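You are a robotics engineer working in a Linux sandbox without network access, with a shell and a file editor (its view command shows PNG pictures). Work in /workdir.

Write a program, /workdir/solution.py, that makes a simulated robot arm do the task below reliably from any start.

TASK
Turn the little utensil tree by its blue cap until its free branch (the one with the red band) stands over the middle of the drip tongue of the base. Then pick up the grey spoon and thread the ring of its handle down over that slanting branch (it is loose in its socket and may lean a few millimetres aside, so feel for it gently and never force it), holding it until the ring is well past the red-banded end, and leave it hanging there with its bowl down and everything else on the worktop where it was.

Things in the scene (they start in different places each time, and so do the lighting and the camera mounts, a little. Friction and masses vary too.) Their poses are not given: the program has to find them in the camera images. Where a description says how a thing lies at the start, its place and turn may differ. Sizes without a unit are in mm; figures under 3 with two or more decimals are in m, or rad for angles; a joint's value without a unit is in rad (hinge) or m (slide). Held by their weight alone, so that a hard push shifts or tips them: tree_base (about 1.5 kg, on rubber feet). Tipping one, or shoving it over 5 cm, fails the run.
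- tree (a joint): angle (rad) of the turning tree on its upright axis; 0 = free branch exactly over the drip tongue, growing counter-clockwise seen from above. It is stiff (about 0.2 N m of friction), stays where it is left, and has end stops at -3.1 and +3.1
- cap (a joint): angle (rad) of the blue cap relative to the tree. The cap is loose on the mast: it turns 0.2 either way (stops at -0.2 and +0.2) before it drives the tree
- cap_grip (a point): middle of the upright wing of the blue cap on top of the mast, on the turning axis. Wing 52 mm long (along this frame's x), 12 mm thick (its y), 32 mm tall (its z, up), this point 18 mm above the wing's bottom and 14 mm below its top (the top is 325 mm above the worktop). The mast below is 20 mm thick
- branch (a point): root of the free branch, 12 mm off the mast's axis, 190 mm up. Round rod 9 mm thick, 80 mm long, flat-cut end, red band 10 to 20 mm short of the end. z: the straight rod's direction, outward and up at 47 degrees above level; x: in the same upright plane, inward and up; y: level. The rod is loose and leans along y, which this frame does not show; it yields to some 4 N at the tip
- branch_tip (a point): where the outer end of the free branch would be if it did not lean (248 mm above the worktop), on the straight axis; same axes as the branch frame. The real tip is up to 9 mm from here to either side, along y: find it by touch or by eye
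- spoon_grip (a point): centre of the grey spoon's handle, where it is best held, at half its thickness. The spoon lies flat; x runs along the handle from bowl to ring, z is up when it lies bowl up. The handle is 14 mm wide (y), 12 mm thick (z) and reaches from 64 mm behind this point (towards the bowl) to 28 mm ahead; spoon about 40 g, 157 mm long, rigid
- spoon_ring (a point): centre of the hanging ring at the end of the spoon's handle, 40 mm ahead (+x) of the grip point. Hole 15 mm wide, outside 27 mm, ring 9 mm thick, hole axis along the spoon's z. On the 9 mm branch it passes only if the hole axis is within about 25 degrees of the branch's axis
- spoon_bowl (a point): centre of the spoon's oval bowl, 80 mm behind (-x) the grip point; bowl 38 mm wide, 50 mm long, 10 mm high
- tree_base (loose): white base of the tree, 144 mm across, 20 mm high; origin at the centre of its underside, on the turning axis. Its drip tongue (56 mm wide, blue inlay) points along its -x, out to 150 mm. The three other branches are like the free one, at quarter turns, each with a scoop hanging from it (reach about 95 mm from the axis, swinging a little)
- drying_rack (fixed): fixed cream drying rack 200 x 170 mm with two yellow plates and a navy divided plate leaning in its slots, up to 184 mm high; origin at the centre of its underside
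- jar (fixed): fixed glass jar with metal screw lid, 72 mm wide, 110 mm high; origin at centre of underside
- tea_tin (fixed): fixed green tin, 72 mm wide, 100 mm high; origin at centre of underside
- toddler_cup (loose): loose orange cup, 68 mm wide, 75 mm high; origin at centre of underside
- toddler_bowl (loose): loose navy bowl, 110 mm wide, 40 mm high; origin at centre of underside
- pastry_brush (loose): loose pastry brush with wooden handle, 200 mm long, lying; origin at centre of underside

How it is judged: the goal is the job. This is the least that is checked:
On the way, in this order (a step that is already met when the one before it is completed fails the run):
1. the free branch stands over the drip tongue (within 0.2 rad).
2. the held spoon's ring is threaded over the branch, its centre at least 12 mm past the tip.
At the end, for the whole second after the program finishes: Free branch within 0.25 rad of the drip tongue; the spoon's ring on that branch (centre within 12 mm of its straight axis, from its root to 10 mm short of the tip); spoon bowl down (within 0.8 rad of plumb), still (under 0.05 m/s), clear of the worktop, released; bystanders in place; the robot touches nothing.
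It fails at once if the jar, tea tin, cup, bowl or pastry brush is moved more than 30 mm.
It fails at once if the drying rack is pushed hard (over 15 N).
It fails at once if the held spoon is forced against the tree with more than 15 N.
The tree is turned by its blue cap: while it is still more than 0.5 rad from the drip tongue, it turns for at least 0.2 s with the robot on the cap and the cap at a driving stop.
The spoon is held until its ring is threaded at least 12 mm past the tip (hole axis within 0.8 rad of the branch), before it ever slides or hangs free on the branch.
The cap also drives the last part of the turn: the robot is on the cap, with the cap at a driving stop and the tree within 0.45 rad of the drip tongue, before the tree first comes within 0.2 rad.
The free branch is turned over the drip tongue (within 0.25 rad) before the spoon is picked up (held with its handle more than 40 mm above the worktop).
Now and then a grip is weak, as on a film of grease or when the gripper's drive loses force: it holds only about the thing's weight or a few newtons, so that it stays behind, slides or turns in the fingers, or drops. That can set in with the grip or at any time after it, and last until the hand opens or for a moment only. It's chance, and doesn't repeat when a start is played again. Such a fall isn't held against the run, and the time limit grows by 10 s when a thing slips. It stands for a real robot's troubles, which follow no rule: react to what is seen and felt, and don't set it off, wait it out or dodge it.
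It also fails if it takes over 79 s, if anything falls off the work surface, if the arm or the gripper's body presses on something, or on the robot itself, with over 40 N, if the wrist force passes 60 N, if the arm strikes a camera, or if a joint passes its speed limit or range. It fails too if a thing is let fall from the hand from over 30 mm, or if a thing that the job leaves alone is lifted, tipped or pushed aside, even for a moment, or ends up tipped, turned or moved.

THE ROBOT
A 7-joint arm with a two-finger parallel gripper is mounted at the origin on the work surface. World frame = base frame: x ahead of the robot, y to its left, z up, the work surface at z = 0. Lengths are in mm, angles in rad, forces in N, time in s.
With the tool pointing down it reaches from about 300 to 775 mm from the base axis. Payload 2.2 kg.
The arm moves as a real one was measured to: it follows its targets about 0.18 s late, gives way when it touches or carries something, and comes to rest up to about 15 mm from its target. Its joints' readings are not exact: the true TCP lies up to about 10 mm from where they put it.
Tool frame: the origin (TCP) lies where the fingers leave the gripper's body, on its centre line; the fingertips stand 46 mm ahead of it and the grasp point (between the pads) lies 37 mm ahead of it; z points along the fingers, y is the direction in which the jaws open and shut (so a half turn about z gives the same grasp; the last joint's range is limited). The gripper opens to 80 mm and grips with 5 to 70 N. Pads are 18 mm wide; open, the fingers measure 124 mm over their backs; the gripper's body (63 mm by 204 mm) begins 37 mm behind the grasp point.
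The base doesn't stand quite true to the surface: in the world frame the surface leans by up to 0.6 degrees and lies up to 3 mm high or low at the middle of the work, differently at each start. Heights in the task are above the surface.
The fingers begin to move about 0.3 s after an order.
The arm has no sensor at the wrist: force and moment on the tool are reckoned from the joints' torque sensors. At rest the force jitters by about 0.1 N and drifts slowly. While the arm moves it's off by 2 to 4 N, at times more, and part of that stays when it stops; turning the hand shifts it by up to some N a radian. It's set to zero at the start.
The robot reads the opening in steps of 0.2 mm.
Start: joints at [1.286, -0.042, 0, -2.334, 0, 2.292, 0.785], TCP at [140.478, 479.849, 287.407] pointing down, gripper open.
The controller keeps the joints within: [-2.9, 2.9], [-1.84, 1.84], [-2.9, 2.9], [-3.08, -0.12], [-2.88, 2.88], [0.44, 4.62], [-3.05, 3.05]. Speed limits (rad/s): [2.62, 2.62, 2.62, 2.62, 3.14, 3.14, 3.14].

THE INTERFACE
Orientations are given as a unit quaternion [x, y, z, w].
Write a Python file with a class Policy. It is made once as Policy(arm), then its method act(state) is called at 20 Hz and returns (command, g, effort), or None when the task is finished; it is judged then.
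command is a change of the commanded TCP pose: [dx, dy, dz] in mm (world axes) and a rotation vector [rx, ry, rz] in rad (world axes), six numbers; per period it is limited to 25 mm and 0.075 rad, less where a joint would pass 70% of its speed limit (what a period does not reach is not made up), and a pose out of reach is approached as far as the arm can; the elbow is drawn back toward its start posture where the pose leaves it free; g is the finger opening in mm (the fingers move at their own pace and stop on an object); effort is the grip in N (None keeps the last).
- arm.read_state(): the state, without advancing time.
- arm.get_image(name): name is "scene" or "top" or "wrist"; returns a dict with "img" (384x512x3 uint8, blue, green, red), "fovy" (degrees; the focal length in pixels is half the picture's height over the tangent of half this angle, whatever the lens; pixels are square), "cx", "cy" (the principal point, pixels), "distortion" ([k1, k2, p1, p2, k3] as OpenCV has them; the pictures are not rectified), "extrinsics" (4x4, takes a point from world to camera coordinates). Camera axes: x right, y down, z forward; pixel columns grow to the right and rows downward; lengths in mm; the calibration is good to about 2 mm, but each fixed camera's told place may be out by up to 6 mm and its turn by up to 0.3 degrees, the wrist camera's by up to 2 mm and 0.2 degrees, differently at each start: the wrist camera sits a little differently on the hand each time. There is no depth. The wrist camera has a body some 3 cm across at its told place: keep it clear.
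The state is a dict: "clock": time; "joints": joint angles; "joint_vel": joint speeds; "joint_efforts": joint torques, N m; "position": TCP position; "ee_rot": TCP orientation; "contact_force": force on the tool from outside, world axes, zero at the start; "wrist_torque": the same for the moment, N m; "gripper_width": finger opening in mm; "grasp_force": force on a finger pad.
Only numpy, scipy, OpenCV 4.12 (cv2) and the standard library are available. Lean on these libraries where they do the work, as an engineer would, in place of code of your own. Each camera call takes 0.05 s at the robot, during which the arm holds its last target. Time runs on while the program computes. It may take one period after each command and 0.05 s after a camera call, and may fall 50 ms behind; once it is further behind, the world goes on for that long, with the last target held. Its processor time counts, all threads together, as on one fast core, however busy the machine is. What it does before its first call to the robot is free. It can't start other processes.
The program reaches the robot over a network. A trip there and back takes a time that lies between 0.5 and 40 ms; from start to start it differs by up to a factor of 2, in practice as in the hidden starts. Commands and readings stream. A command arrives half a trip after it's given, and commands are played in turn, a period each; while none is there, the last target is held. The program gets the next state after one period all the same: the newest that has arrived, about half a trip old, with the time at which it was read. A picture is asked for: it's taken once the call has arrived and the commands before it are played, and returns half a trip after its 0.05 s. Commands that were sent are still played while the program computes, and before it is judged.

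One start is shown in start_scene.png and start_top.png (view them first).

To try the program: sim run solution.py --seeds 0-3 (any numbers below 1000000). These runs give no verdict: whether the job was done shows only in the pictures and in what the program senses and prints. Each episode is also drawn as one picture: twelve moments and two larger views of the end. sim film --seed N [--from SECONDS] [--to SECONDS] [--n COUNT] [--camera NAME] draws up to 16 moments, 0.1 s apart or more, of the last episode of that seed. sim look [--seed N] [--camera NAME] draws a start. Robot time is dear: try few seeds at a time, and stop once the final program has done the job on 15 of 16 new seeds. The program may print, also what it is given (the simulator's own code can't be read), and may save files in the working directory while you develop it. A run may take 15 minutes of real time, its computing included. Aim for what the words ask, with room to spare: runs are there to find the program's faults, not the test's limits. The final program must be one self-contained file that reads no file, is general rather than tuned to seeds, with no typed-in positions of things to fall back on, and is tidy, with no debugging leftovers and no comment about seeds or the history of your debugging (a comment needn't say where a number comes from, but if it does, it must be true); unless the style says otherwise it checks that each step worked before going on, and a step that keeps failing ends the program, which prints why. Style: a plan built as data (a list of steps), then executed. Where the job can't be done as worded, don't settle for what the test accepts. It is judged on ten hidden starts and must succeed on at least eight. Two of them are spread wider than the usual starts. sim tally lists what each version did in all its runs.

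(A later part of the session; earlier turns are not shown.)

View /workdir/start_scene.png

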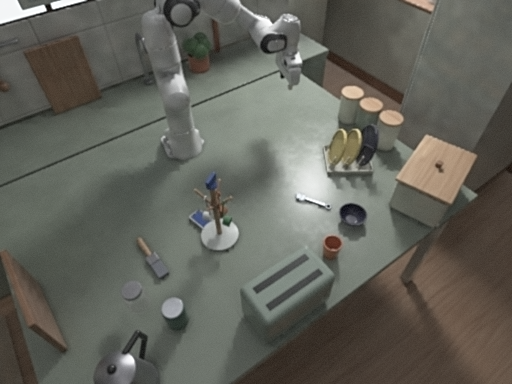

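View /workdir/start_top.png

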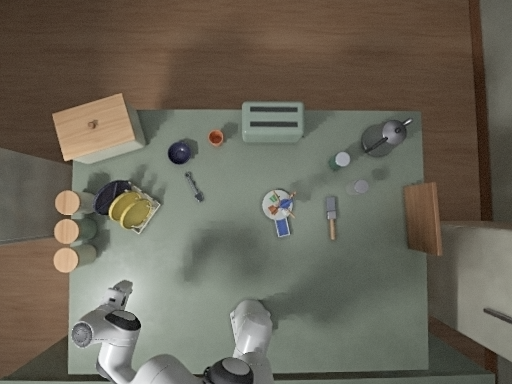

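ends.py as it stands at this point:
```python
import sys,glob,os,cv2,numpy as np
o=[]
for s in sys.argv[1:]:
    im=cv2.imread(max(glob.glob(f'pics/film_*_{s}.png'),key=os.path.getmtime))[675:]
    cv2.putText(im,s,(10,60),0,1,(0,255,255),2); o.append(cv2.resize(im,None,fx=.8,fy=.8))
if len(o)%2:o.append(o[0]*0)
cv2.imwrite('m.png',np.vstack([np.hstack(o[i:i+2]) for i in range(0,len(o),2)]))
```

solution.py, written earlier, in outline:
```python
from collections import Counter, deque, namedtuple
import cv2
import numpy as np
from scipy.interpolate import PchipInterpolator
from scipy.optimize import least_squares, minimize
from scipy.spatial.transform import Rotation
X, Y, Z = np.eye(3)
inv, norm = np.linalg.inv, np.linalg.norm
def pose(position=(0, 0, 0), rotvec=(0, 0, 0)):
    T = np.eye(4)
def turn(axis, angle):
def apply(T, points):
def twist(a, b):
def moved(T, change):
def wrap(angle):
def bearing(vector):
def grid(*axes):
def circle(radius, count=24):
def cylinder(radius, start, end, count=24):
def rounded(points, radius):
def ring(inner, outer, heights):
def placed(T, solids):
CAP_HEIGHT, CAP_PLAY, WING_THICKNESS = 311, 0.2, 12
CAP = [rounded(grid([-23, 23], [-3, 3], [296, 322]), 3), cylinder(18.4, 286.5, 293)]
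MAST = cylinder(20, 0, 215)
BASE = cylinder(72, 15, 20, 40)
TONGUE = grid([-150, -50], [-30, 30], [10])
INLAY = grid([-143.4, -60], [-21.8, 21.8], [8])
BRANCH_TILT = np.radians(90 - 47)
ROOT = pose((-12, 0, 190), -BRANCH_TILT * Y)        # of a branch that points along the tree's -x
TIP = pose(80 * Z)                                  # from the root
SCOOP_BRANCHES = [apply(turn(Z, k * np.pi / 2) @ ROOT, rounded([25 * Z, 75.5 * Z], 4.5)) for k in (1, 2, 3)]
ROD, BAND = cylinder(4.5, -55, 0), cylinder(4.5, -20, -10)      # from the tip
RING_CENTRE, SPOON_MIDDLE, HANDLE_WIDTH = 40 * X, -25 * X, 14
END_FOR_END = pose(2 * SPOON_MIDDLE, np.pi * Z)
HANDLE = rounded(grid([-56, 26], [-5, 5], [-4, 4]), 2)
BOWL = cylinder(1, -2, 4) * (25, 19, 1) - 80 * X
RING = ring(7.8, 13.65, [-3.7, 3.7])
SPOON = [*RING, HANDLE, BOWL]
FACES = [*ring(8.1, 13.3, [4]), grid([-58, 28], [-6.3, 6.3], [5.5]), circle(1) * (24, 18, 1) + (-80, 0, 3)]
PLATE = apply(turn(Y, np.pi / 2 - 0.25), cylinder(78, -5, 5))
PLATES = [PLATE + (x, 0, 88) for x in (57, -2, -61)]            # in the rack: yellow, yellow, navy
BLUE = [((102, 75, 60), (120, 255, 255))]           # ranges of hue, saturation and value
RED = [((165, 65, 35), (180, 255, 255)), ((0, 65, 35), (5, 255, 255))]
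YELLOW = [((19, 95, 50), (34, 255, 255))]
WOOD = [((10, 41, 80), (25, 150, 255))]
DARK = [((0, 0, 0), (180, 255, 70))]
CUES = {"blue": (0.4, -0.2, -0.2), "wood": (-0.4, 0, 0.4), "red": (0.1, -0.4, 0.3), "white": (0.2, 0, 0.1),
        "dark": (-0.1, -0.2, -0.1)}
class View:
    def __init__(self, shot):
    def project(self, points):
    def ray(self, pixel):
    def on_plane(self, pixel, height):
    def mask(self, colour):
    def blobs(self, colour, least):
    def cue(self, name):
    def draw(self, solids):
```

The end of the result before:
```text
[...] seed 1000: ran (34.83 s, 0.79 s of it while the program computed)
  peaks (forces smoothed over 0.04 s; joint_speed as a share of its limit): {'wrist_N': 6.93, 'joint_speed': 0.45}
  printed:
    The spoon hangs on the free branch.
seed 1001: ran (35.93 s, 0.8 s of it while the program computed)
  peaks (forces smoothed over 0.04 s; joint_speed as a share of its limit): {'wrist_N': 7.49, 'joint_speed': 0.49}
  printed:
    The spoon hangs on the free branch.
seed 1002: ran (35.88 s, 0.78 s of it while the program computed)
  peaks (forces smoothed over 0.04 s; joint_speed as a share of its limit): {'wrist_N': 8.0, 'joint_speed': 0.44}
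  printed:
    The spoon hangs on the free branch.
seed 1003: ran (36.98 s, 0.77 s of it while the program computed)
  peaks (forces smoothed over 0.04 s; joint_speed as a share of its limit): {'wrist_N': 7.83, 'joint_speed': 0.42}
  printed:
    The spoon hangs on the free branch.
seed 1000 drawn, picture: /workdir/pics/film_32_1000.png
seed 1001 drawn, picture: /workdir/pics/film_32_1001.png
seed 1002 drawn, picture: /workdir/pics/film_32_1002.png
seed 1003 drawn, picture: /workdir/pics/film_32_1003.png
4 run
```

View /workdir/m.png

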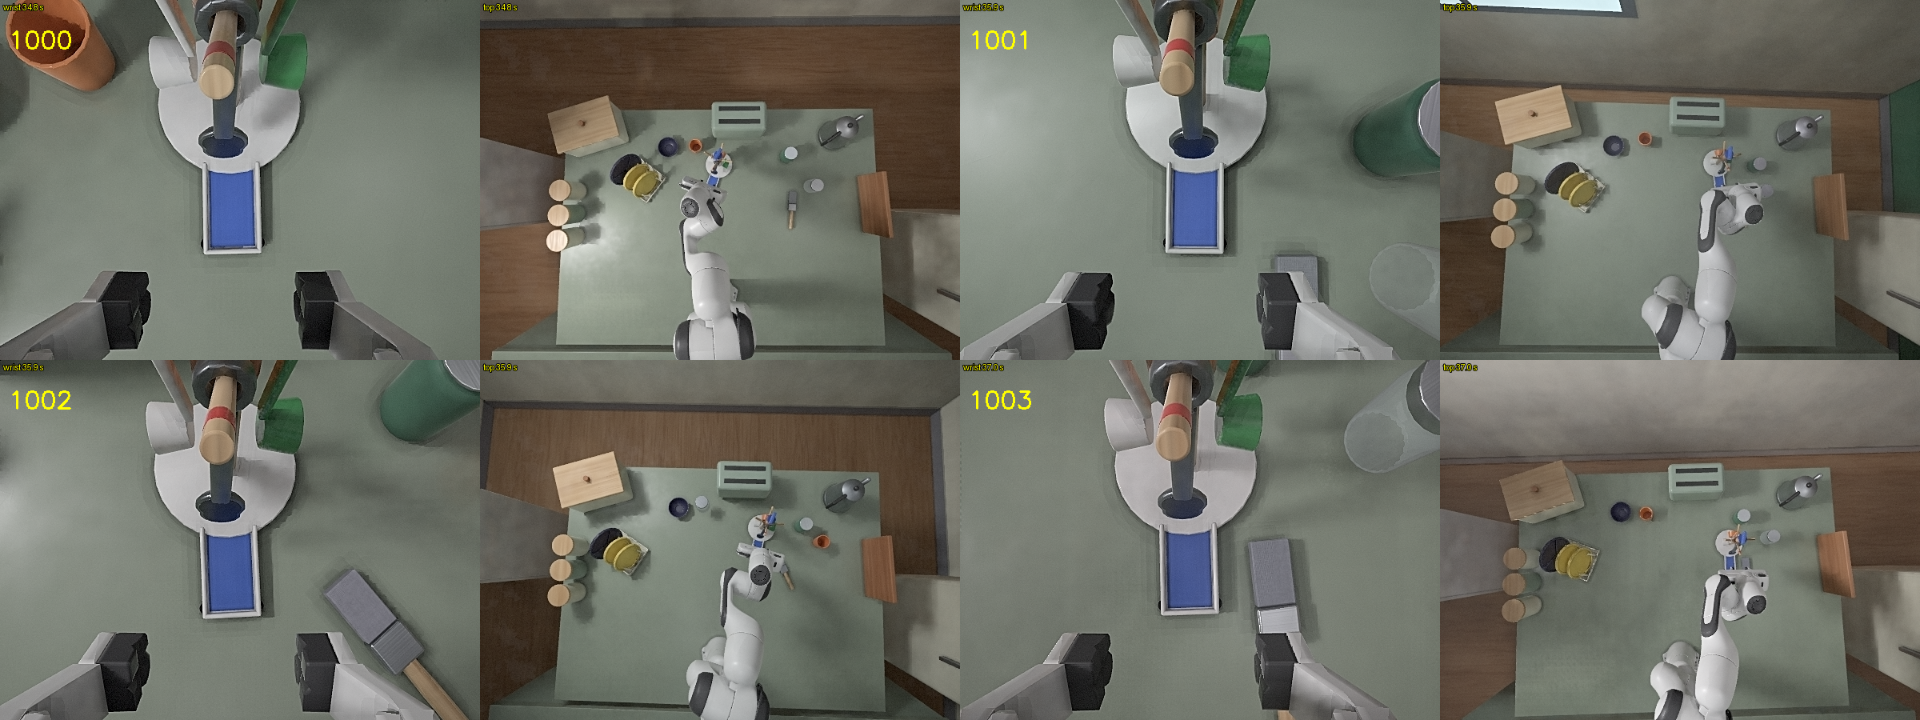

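```bash
cd /workdir && sim run solution.py --seeds 1004-1007 | grep -v drawn; python3 ends.py 1004 1005 1006 1007
```

View /workdir/m.png

```text
seed 1004: ran (48.38 s, 0.97 s of it while the program computed)
  peaks (forces smoothed over 0.04 s; joint_speed as a share of its limit): {'wrist_N': 7.84, 'joint_speed': 0.45}
  printed:
    22.7 s, pick up the spoon: the spoon does not sit firmly in the fingers as it was gripped
    The spoon hangs on the free branch.
seed 1005: ran (46.45 s, 1.13 s of it while the program computed)
  peaks (forces smoothed over 0.04 s; joint_speed as a share of its limit): {'wrist_N': 9.64, 'joint_speed': 0.48}
  printed:
    The spoon hangs on the free branch.
seed 1006: ran (46.47 s, 1.32 s of it while the program computed)
  peaks (forces smoothed over 0.04 s; joint_speed as a share of its limit): {'wrist_N': 6.78, 'joint_speed': 0.46}
  printed:
    The spoon hangs on the free branch.
seed 1007: ran (35.98 s, 0.69 s of it while the program computed)
  peaks (forces smoothed over 0.04 s; joint_speed as a share of its limit): {'wrist_N': 7.73, 'joint_speed': 0.45}
  printed:
    The spoon hangs on the free branch.
4 run
```

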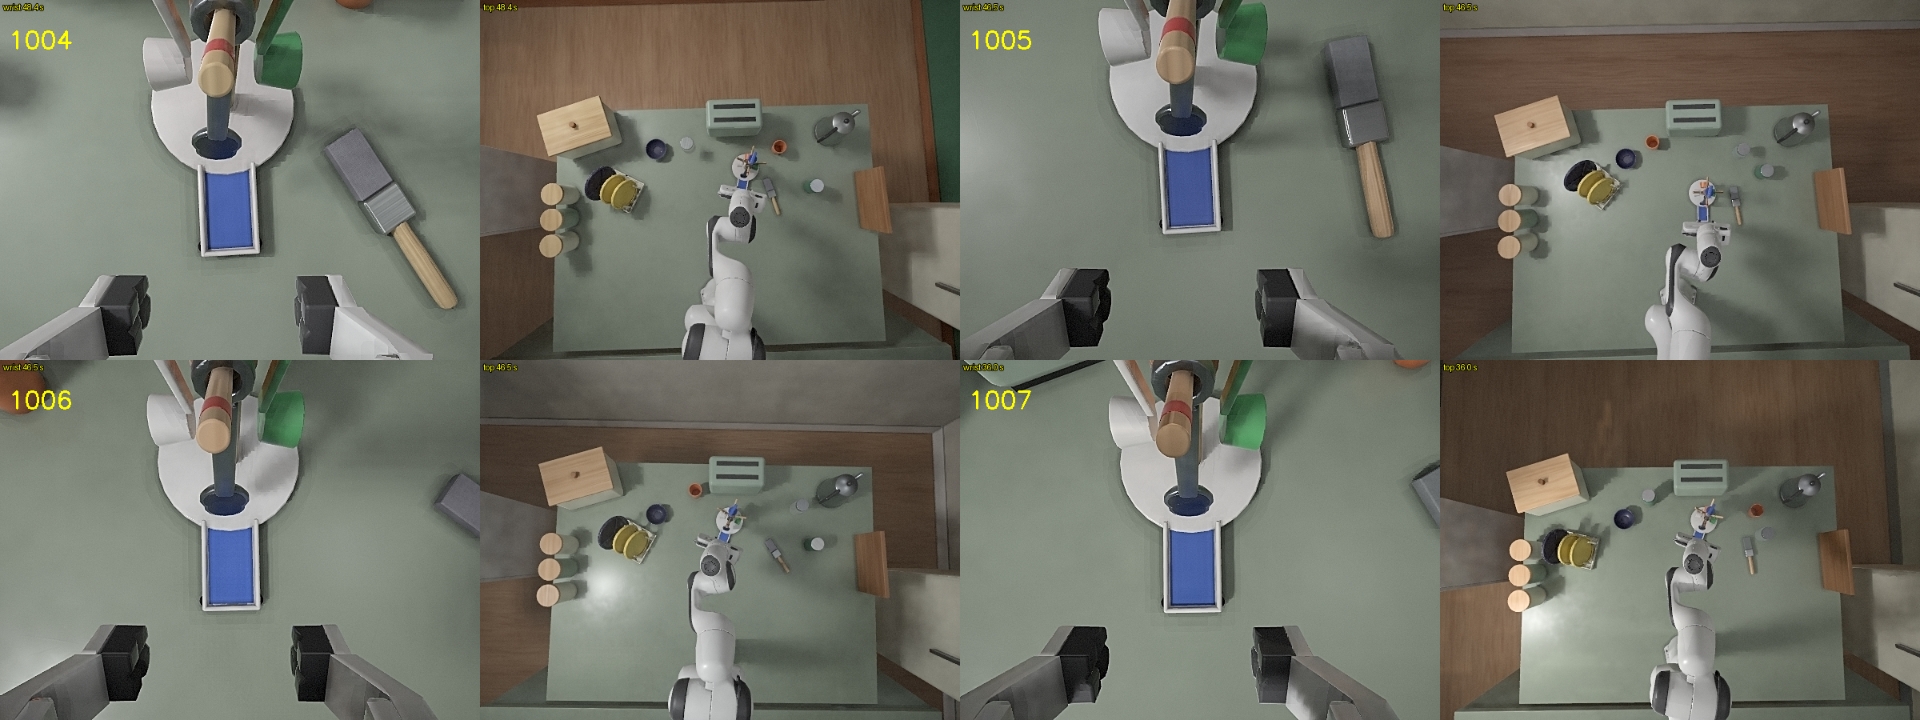

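```bash
cd /workdir && sim film --seed 1004 --from 21 --to 27 --n 12 --camera wrist; cp $(ls -t pics/part_* | head -1) m1.png; sim run solution.py --seeds 1008-1011 | grep -v drawn; python3 ends.py 1008 1009 1010 1011
```

View /workdir/m1.png

View /workdir/m.png

```text
picture: /workdir/pics/part_5_1004.png
seed 1008: ran (37.45 s, 0.73 s of it while the program computed)
  peaks (forces smoothed over 0.04 s; joint_speed as a share of its limit): {'wrist_N': 6.66, 'joint_speed': 0.45}
  printed:
    The spoon hangs on the free branch.
seed 1009: ran (36.83 s, 0.73 s of it while the program computed)
  peaks (forces smoothed over 0.04 s; joint_speed as a share of its limit): {'wrist_N': 6.87, 'joint_speed': 0.47}
  printed:
    The spoon hangs on the free branch.
seed 1010: ran (47.78 s, 1.02 s of it while the program computed)
  peaks (forces smoothed over 0.04 s; joint_speed as a share of its limit): {'wrist_N': 6.16, 'joint_speed': 0.46}
  printed:
    The spoon hangs on the free branch.
seed 1011: ran (49.62 s, 0.93 s of it while the program computed)
  peaks (forces smoothed over 0.04 s; joint_speed as a share of its limit): {'wrist_N': 6.53, 'joint_speed': 0.42}
  printed:
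    22.6 s, pick up the spoon: the spoon does not sit firmly in the fingers as it was gripped
    The spoon hangs on the free branch.
4 run
```

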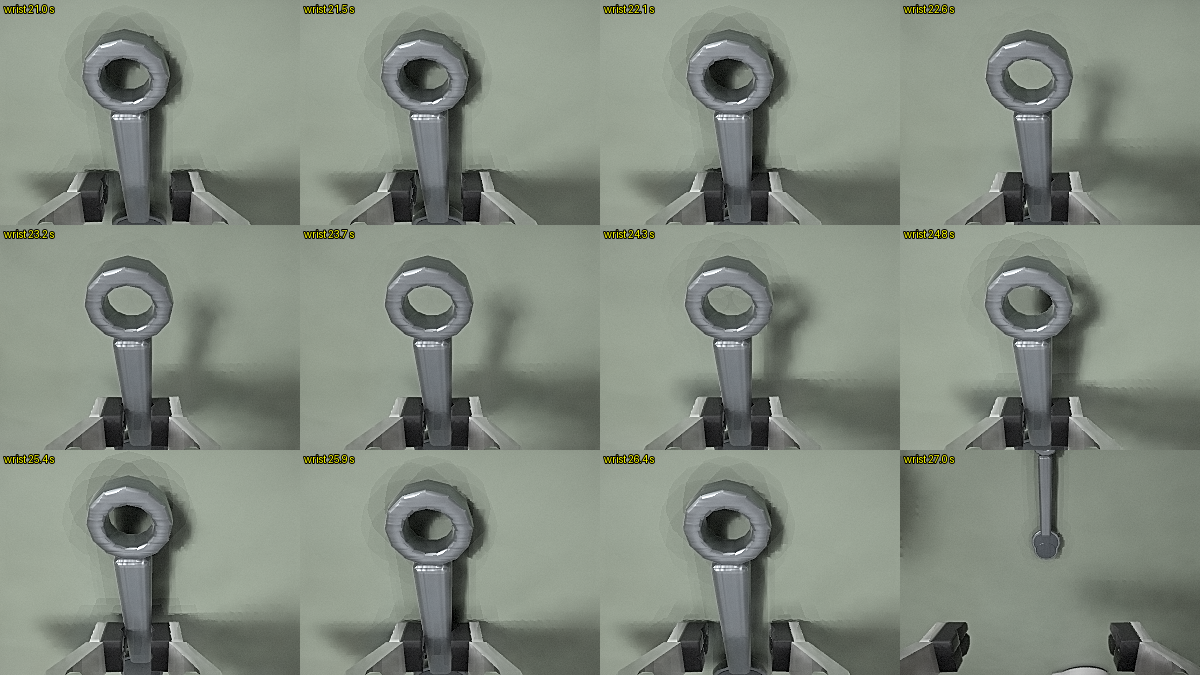

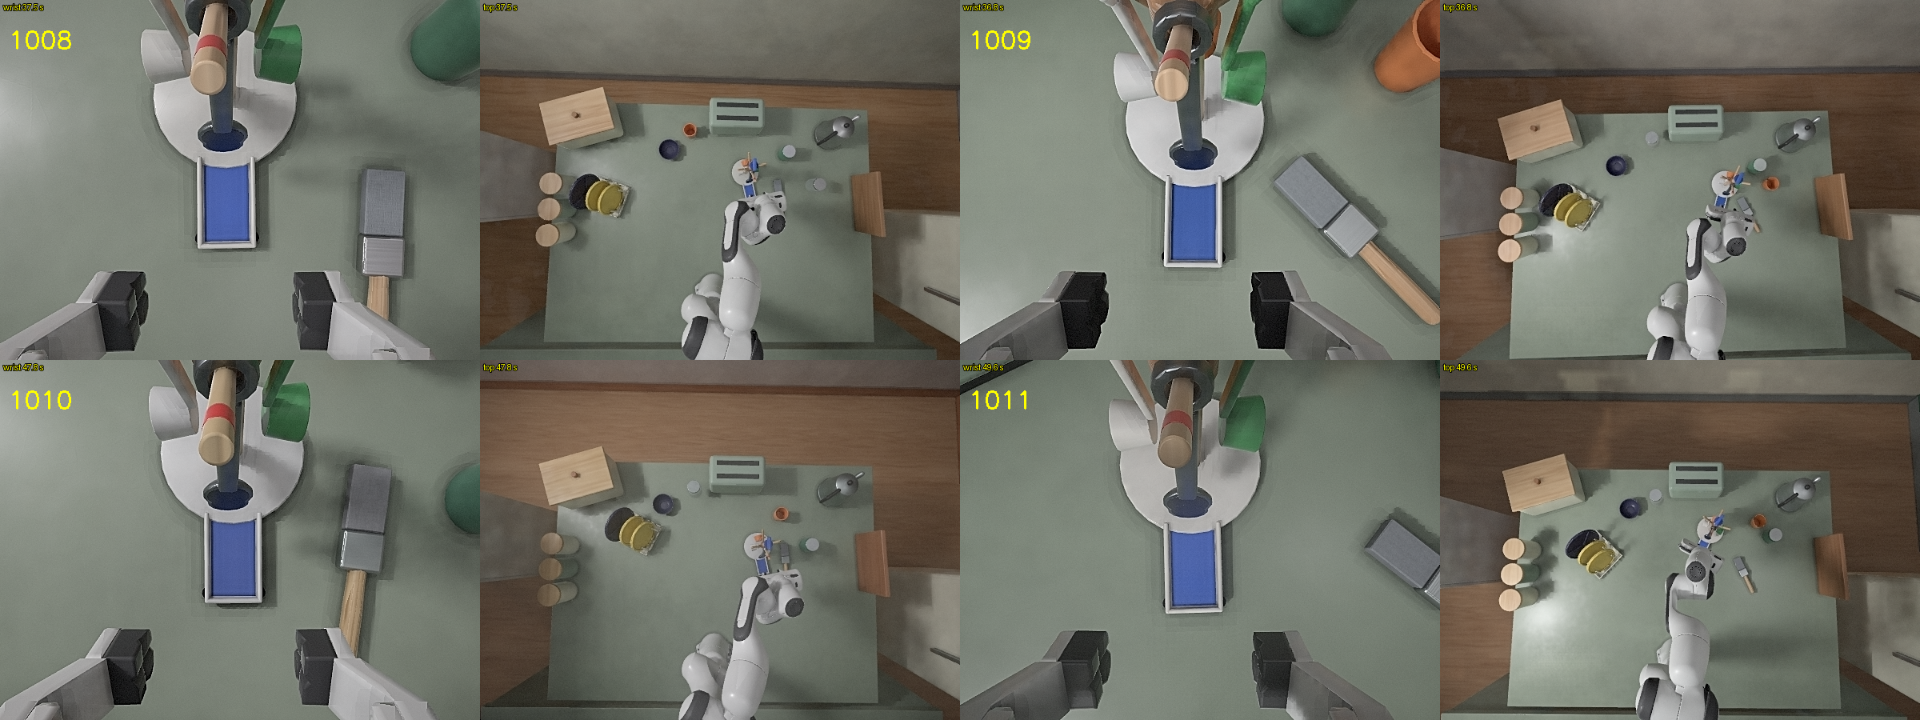

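```bash
cd /workdir && sim film --seed 1004 --from 22.6 --to 35.2 --n 2 --camera wrist; cp $(ls -t pics/part_* | head -1) g1.png; sim film --seed 1011 --from 22.5 --to 35.6 --n 2 --camera wrist; cp $(ls -t pics/part_* | head -1) g2.png
python3 - <<'E'
from solution import *; import pickle
np.set_printoptions(precision=2,suppress=True)
x=[v for v in pickle.load(open('d/run_656_5.pkl','rb'))['views'] if v['step']=='pick up the spoon'][1]
o=[]
for f in ('g1.png','g2.png'):
    im=cv2.imread(f)
    for half in (im[:,:600],im[:,600:]):
        v=View(dict(x['shot'],img=cv2.resize(half,(512,384),interpolation=cv2.INTER_AREA)))
        j=Job.__new__(Job); j.robot=Robot.__new__(Robot); j.robot.mount=x['mount']; j.held=x['held']
        h,seen=j.fit_held_spoon(v,(30,20,10,5,4)); print(f,seen,apply(h,RING_CENTRE),round(ring_shift(h,x['held']),1))
        g=cv2.cvtColor(half,6).astype(float)[375:400].mean(0); o.append(cv2.resize(half[330:450,150:420],None,fx=3,fy=3))
    a,b=[np.float32(cv2.cvtColor(h,6)) for h in (im[:,:600],im[:,600:])]
    for sl in (np.s_[355:440,165:235],np.s_[355:440,315:400]):
        print('  finger shift px',np.round(cv2.findTransformECC(a[sl],b[sl],np.eye(2,3,dtype=np.float32),cv2.MOTION_TRANSLATION)[1][:,2],2))
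cv2.imwrite('m1.png',np.vstack([np.hstack(o[:2]),np.hstack(o[2:])]))
E
sim run solution.py --seeds 1012-1015 | grep -v drawn; python3 ends.py 1012 1013 1014 1015
```

View /workdir/m.png

```text
picture: /workdir/pics/part_6_1004.png
picture: /workdir/pics/part_7_1011.png
g1.png True [58.68 -0.48 28.42] 4.0
g1.png True [59.06 -0.27 28.47] 3.7
  finger shift px [0.75 0.01]
  finger shift px [-0.81 -0.49]
g2.png False [60.76 -1.55 29.18] 3.6
g2.png True [56.14 -1.31 33.12] 9.2
  finger shift px [ 0.59 -1.67]
  finger shift px [0.1  0.04]
seed 1012: ran (67.9 s, 1.43 s of it while the program computed)
  peaks (forces smoothed over 0.04 s; joint_speed as a share of its limit): {'wrist_N': 8.13, 'joint_speed': 0.47}
  printed:
    32.3 s, pick up the spoon: the fingers do not hold the spoon
    41.8 s, pick up the spoon: the spoon does not sit firmly in the fingers as it was gripped
    The spoon hangs on the free branch.
seed 1013: ran (54.37 s, 1.69 s of it while the program computed)
  peaks (forces smoothed over 0.04 s; joint_speed as a share of its limit): {'wrist_N': 8.83, 'joint_speed': 0.48}
  printed:
    21.5 s, make room: the fingers do not hold the spoon
    The spoon hangs on the free branch.
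seed 1014: ran (46.0 s, 1.31 s of it while the program computed)
  peaks (forces smoothed over 0.04 s; joint_speed as a share of its limit): {'wrist_N': 11.12, 'joint_speed': 0.5}
  printed:
    The spoon hangs on the free branch.
seed 1015: ran (43.48 s, 1.03 s of it while the program computed)
  peaks (forces smoothed over 0.04 s; joint_speed as a share of its limit): {'wrist_N': 7.71, 'joint_speed': 0.4}
  printed:
    20.7 s, pick up the spoon: the fingers do not hold the spoon
    The spoon hangs on the free branch.
4 run
```

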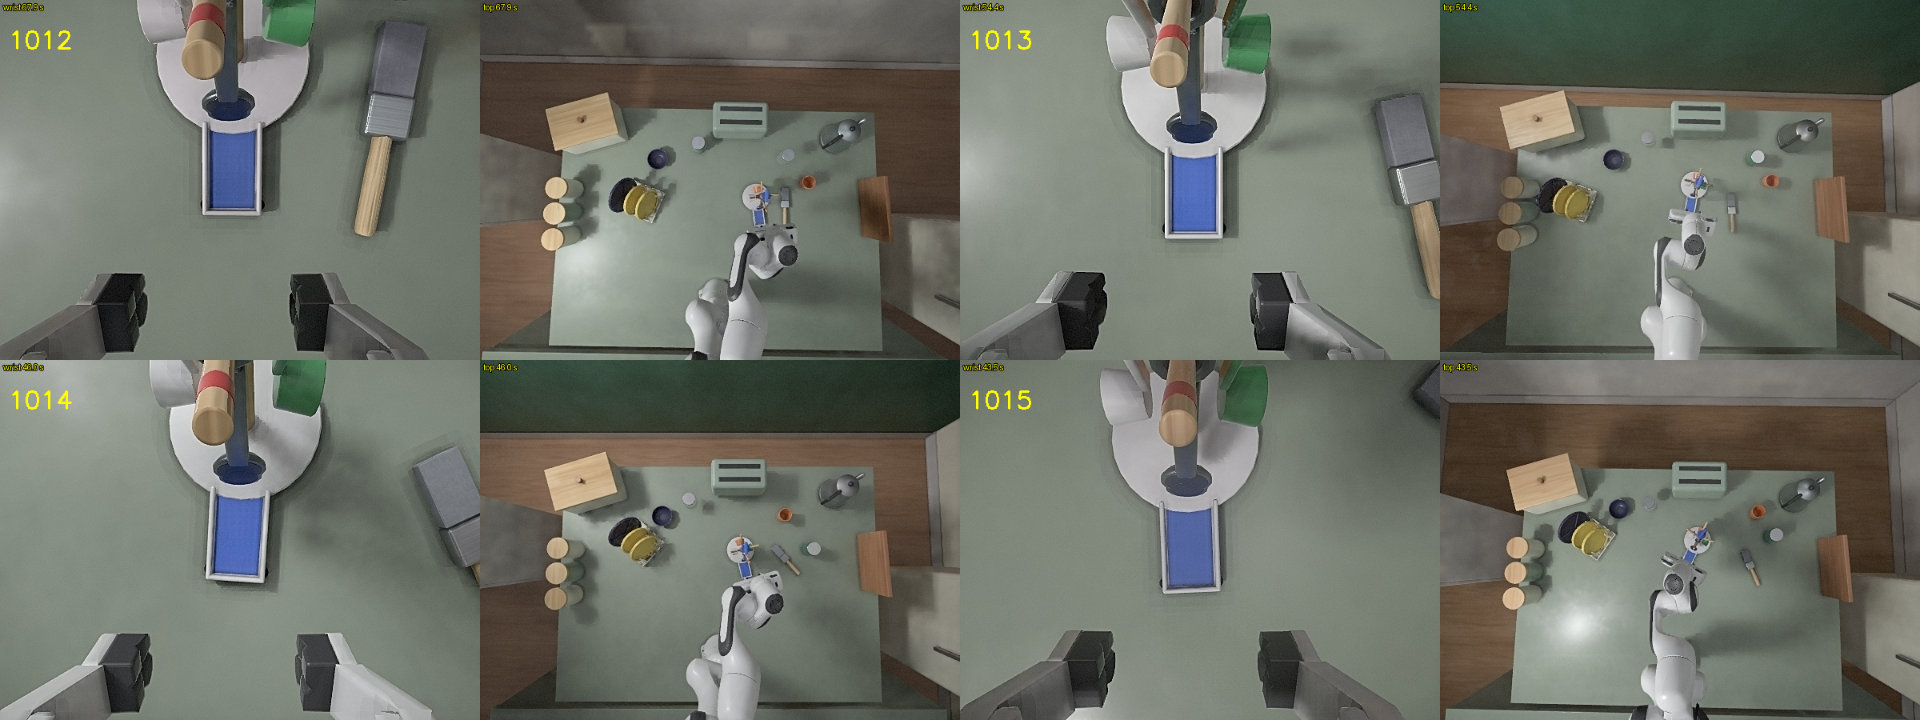

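```bash
cd /workdir && f(){ sim film --seed $1 --from $2 --to $3 --n 8 --camera wrist >/dev/null; cp $(ls -t pics/part_* | head -1) $4; }; f 1011 21.3 22.7 h1.png; f 1012 31 32.4 h2.png; f 1012 40.5 41.9 h3.png; f 1013 20.2 21.6 h4.png; f 1015 19.4 20.8 h5.png
python3 - <<'E'
import cv2,numpy as np
o=[]
for k in range(1,6):
    im=cv2.imread(f'h{k}.png'); h=im.shape[0]//2; o.append(cv2.resize(np.hstack([im[:h],im[h:2*h]]),(2000,188)))
o.append(cv2.copyMakeBorder(cv2.imread('g2.png'),0,0,0,800,0))
cv2.imwrite('m.png',np.vstack(o))
E
sim tally | tail -3
```

View /workdir/m.png

```text
version 10, dev.py: 3 runs, on seeds 3,58,77; peak wrist force 13 N, highest fall 143 mm, largest shift of a thing to be left alone 0 mm
version 11, dev.py: 2 runs, on seeds 15,48; peak wrist force 9 N, highest fall 6 mm, largest shift of a thing to be left alone 0 mm
version 12, solution.py as it stands: 16 runs, on seeds 1000-1015; peak wrist force 11 N, highest fall 6 mm, largest shift of a thing to be left alone 0 mm
```

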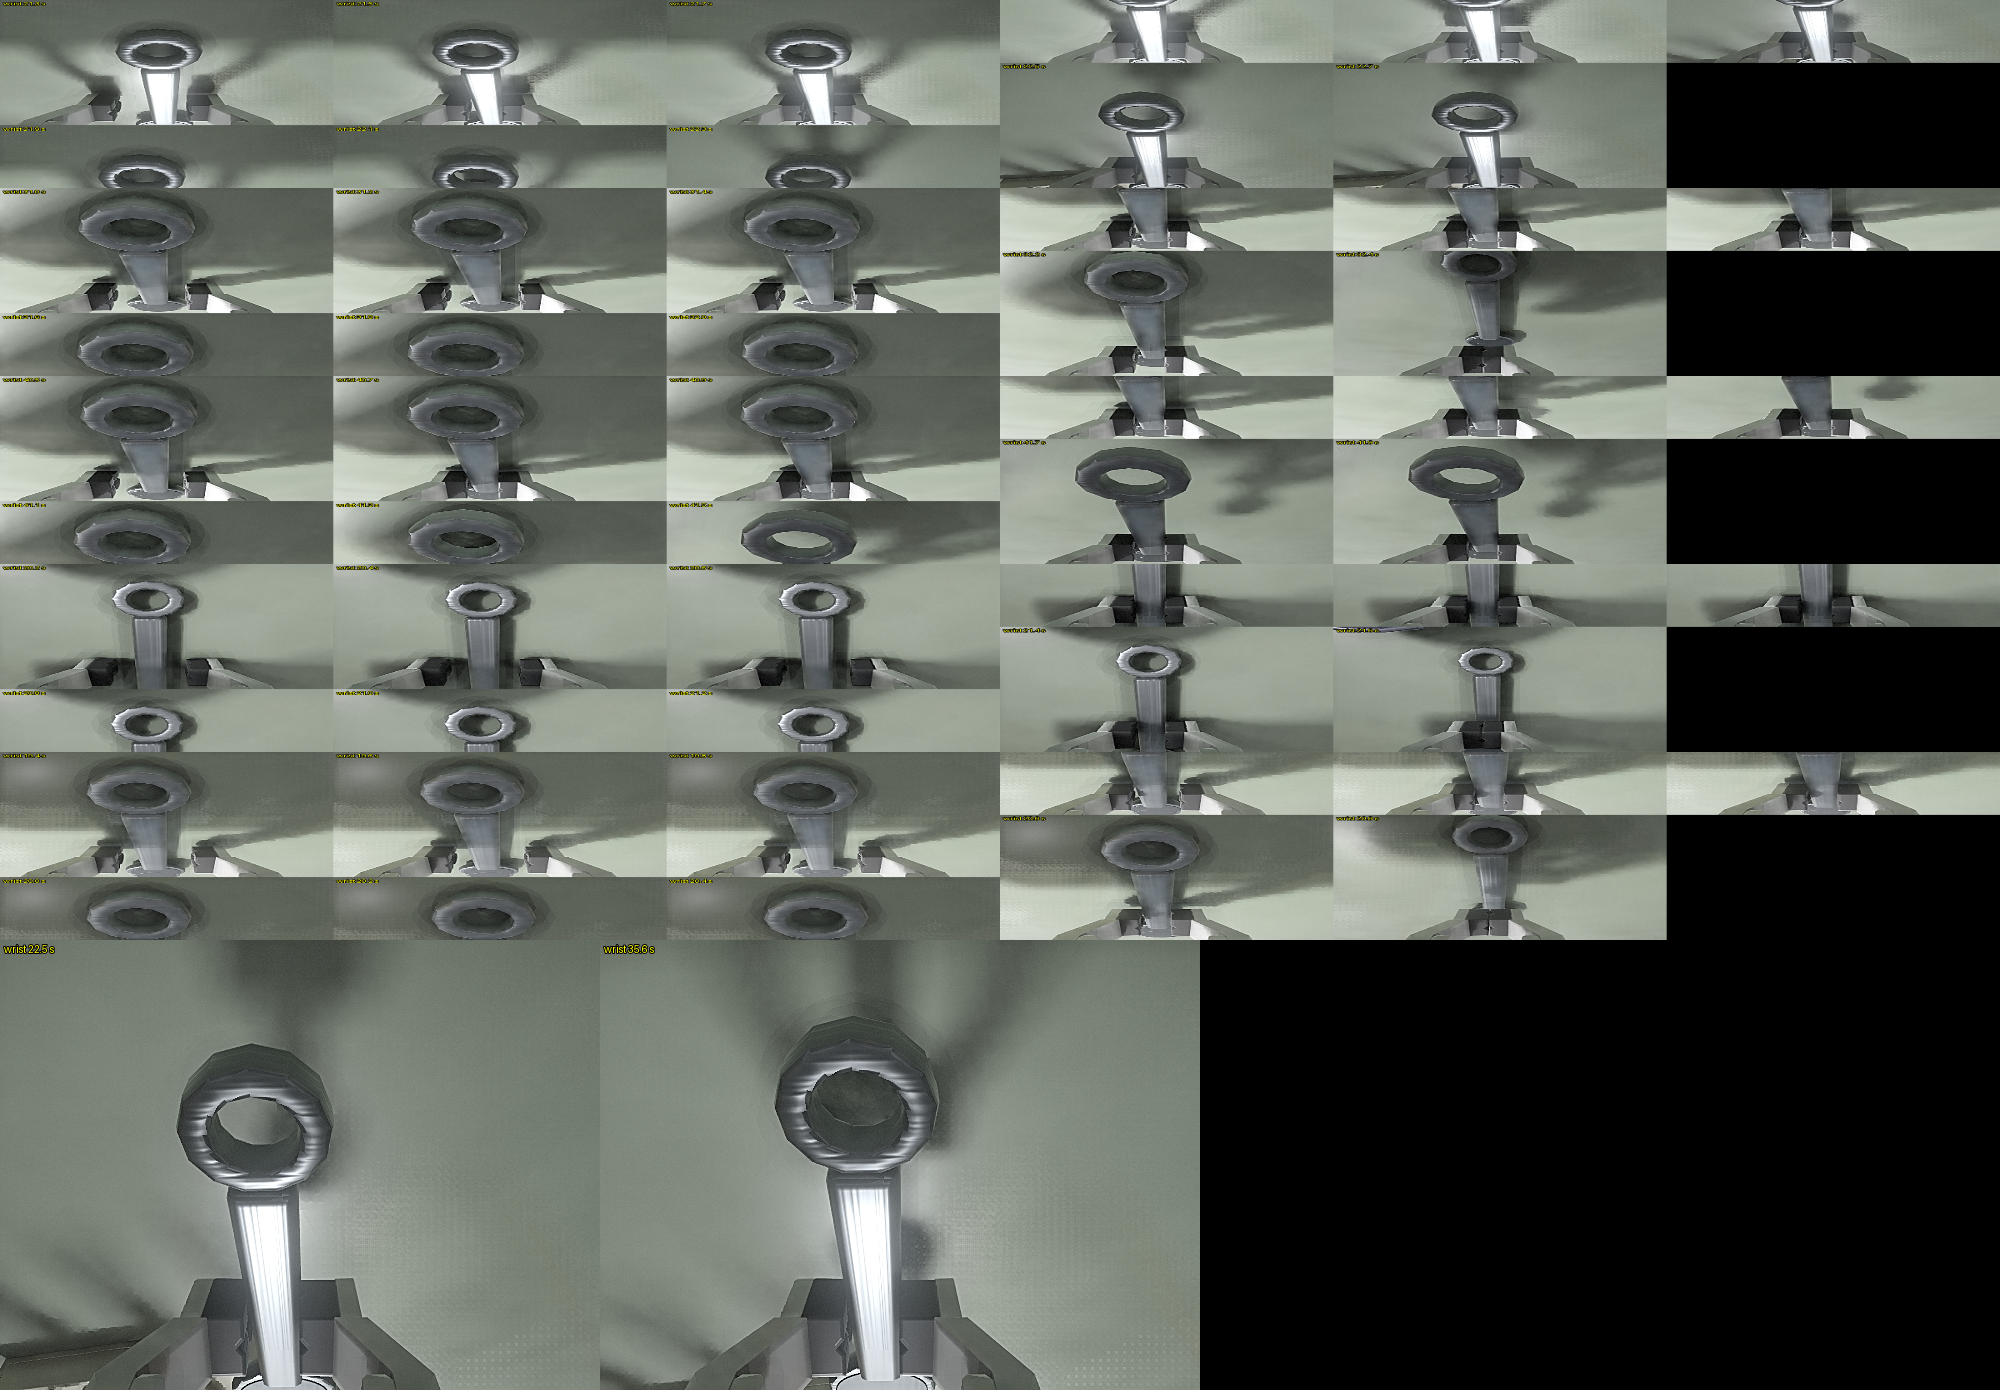

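```bash
cd /workdir && for t in "22.6 22.7" "36.3 36.6"; do set -- $t; sim film --seed 1011 --from $1 --to $2 --n 2 --camera wrist >/dev/null; cp $(ls -t pics/part_* | head -1) k$1.png; done
python3 - <<'E'
from solution import *; import pickle
np.set_printoptions(precision=2,suppress=True)
x=[v for v in pickle.load(open('d/run_656_5.pkl','rb'))['views'] if v['step']=='pick up the spoon'][1]
for f in ('k22.6.png','k36.3.png'):
    im=cv2.imread(f)
    for half in (im[:,:600],im[:,600:]):
        v=View(dict(x['shot'],img=cv2.resize(half,(512,384),interpolation=cv2.INTER_AREA))); hand=v.camera@inv(x['mount'])
        def parts(r,_):
            s=hand@r@pose(-RING_CENTRE); return [("dark",placed(s,SPOON[:-1]),()),("grey",placed(s,FACES[:-1]),())]
        T,q=fit_pose(parts,x['held']@pose(RING_CENTRE),(4,2,3,.03,.06,.03),[v],(30,20,10,5,4)); print(f,q,T[:3,3])
E
md5sum solution.py; sim tally
```

```text
k22.6.png [0.31 0.19] [60.65 -1.52 29.68]
k22.6.png [0.29 0.18] [60.31 -1.39 30.64]
k36.3.png [0.84 0.72] [56.26 -1.32 32.74]
k36.3.png [0.88 0.7 ] [56.29 -1.27 32.43]
39edf9e751f2cd222e9e878f717f414a  solution.py
version 1, p0.py: 2 runs, on seeds 0-1; peak wrist force 0 N, highest fall 0 mm, largest shift of a thing to be left alone 0 mm
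version 2, p1.py: 2 runs, on seeds 11,21; peak wrist force 2 N, highest fall 0 mm, largest shift of a thing to be left alone 0 mm
version 3, p2.py: 1 runs, on seeds 18; peak wrist force 1 N, highest fall 0 mm, largest shift of a thing to be left alone 0 mm
version 4, dev.py: 1 runs, on seeds 0; peak wrist force 8 N, highest fall 8 mm, largest shift of a thing to be left alone 0 mm
version 5, dev.py: 4 runs, on seeds 1,18,34,82; peak wrist force 7 N, highest fall 5 mm, largest shift of a thing to be left alone 0 mm
version 6, dev.py: 4 runs, on seeds 1-4; peak wrist force 23 N, highest fall 166 mm, largest shift of a thing to be left alone 10 mm
version 7, dev.py: 4 runs, on seeds 9,56,63,70; peak wrist force 11 N, highest fall 6 mm, largest shift of a thing to be left alone 0 mm
version 8, dev.py: 3 runs, on seeds 51,63,89; peak wrist force 9 N, highest fall 5 mm, largest shift of a thing to be left alone 0 mm
version 9, dev.py: 2 runs, on seeds 32,63; peak wrist force 6 N, highest fall 7 mm, largest shift of a thing to be left alone 0 mm
version 10, dev.py: 3 runs, on seeds 3,58,77; peak wrist force 13 N, highest fall 143 mm, largest shift of a thing to be left alone 0 mm
version 11, dev.py: 2 runs, on seeds 15,48; peak wrist force 9 N, highest fall 6 mm, largest shift of a thing to be left alone 0 mm
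version 12, solution.py as it stands: 16 runs, on seeds 1000-1015; peak wrist force 11 N, highest fall 6 mm, largest shift of a thing to be left alone 0 mm
```

```bash
cd /workdir && sim film --seed 1011 --from 21.6 --to 21.9 --n 2 --camera wrist >/dev/null; cp $(ls -t pics/part_* | head -1) k21.png
python3 - <<'E'
from solution import *; import pickle
np.set_printoptions(precision=2,suppress=True)
x=[v for v in pickle.load(open('d/run_656_5.pkl','rb'))['views'] if v['step']=='pick up the spoon'][1]
for f in ('k21.png','k22.6.png','k36.3.png'):
    im=cv2.imread(f)
    v=View(dict(x['shot'],img=cv2.resize(im[:,600:],(512,384),interpolation=cv2.INTER_AREA))); hand=v.camera@inv(x['mount'])
    def parts(r,_):
        s=hand@r@pose(-RING_CENTRE); return [("dark",placed(s,SPOON[:-1]),()),("grey",placed(s,FACES[:-1]),())]
    for p in (.36,.3,.22):
        g=inv(pads_at(np.eye(4),-8-42*p,p))@pose(RING_CENTRE)
        T,q=fit_pose(parts,g,(4,2,3,.03,.06,.03),[v],(30,20,10,5,4)); print(f,p,g[:3,3],q,T[:3,3])
E
```

```text
k21.png 0.36 [61.04  0.   20.  ] [0.5  0.14] [54.01 -1.42 31.11]
k21.png 0.3 [59.45  0.   24.11] [0.54 0.5 ] [51.73 -1.82 34.96]
k21.png 0.22 [56.9   0.   29.14] [0.55 0.49] [51.63 -1.84 35.15]
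k22.6.png 0.36 [61.04  0.   20.  ] [0.29 0.22] [61.16 -1.38 27.12]
k22.6.png 0.3 [59.45  0.   24.11] [0.83 0.69] [51.69 -1.96 35.11]
k22.6.png 0.22 [56.9   0.   29.14] [0.82 0.68] [51.66 -1.97 35.22]
k36.3.png 0.36 [61.04  0.   20.  ] [0.88 0.71] [56.31 -1.27 32.35]
k36.3.png 0.3 [59.45  0.   24.11] [0.87 0.7 ] [56.28 -1.27 32.42]
k36.3.png 0.22 [56.9   0.   29.14] [0.86 0.67] [56.26 -1.28 32.54]
```

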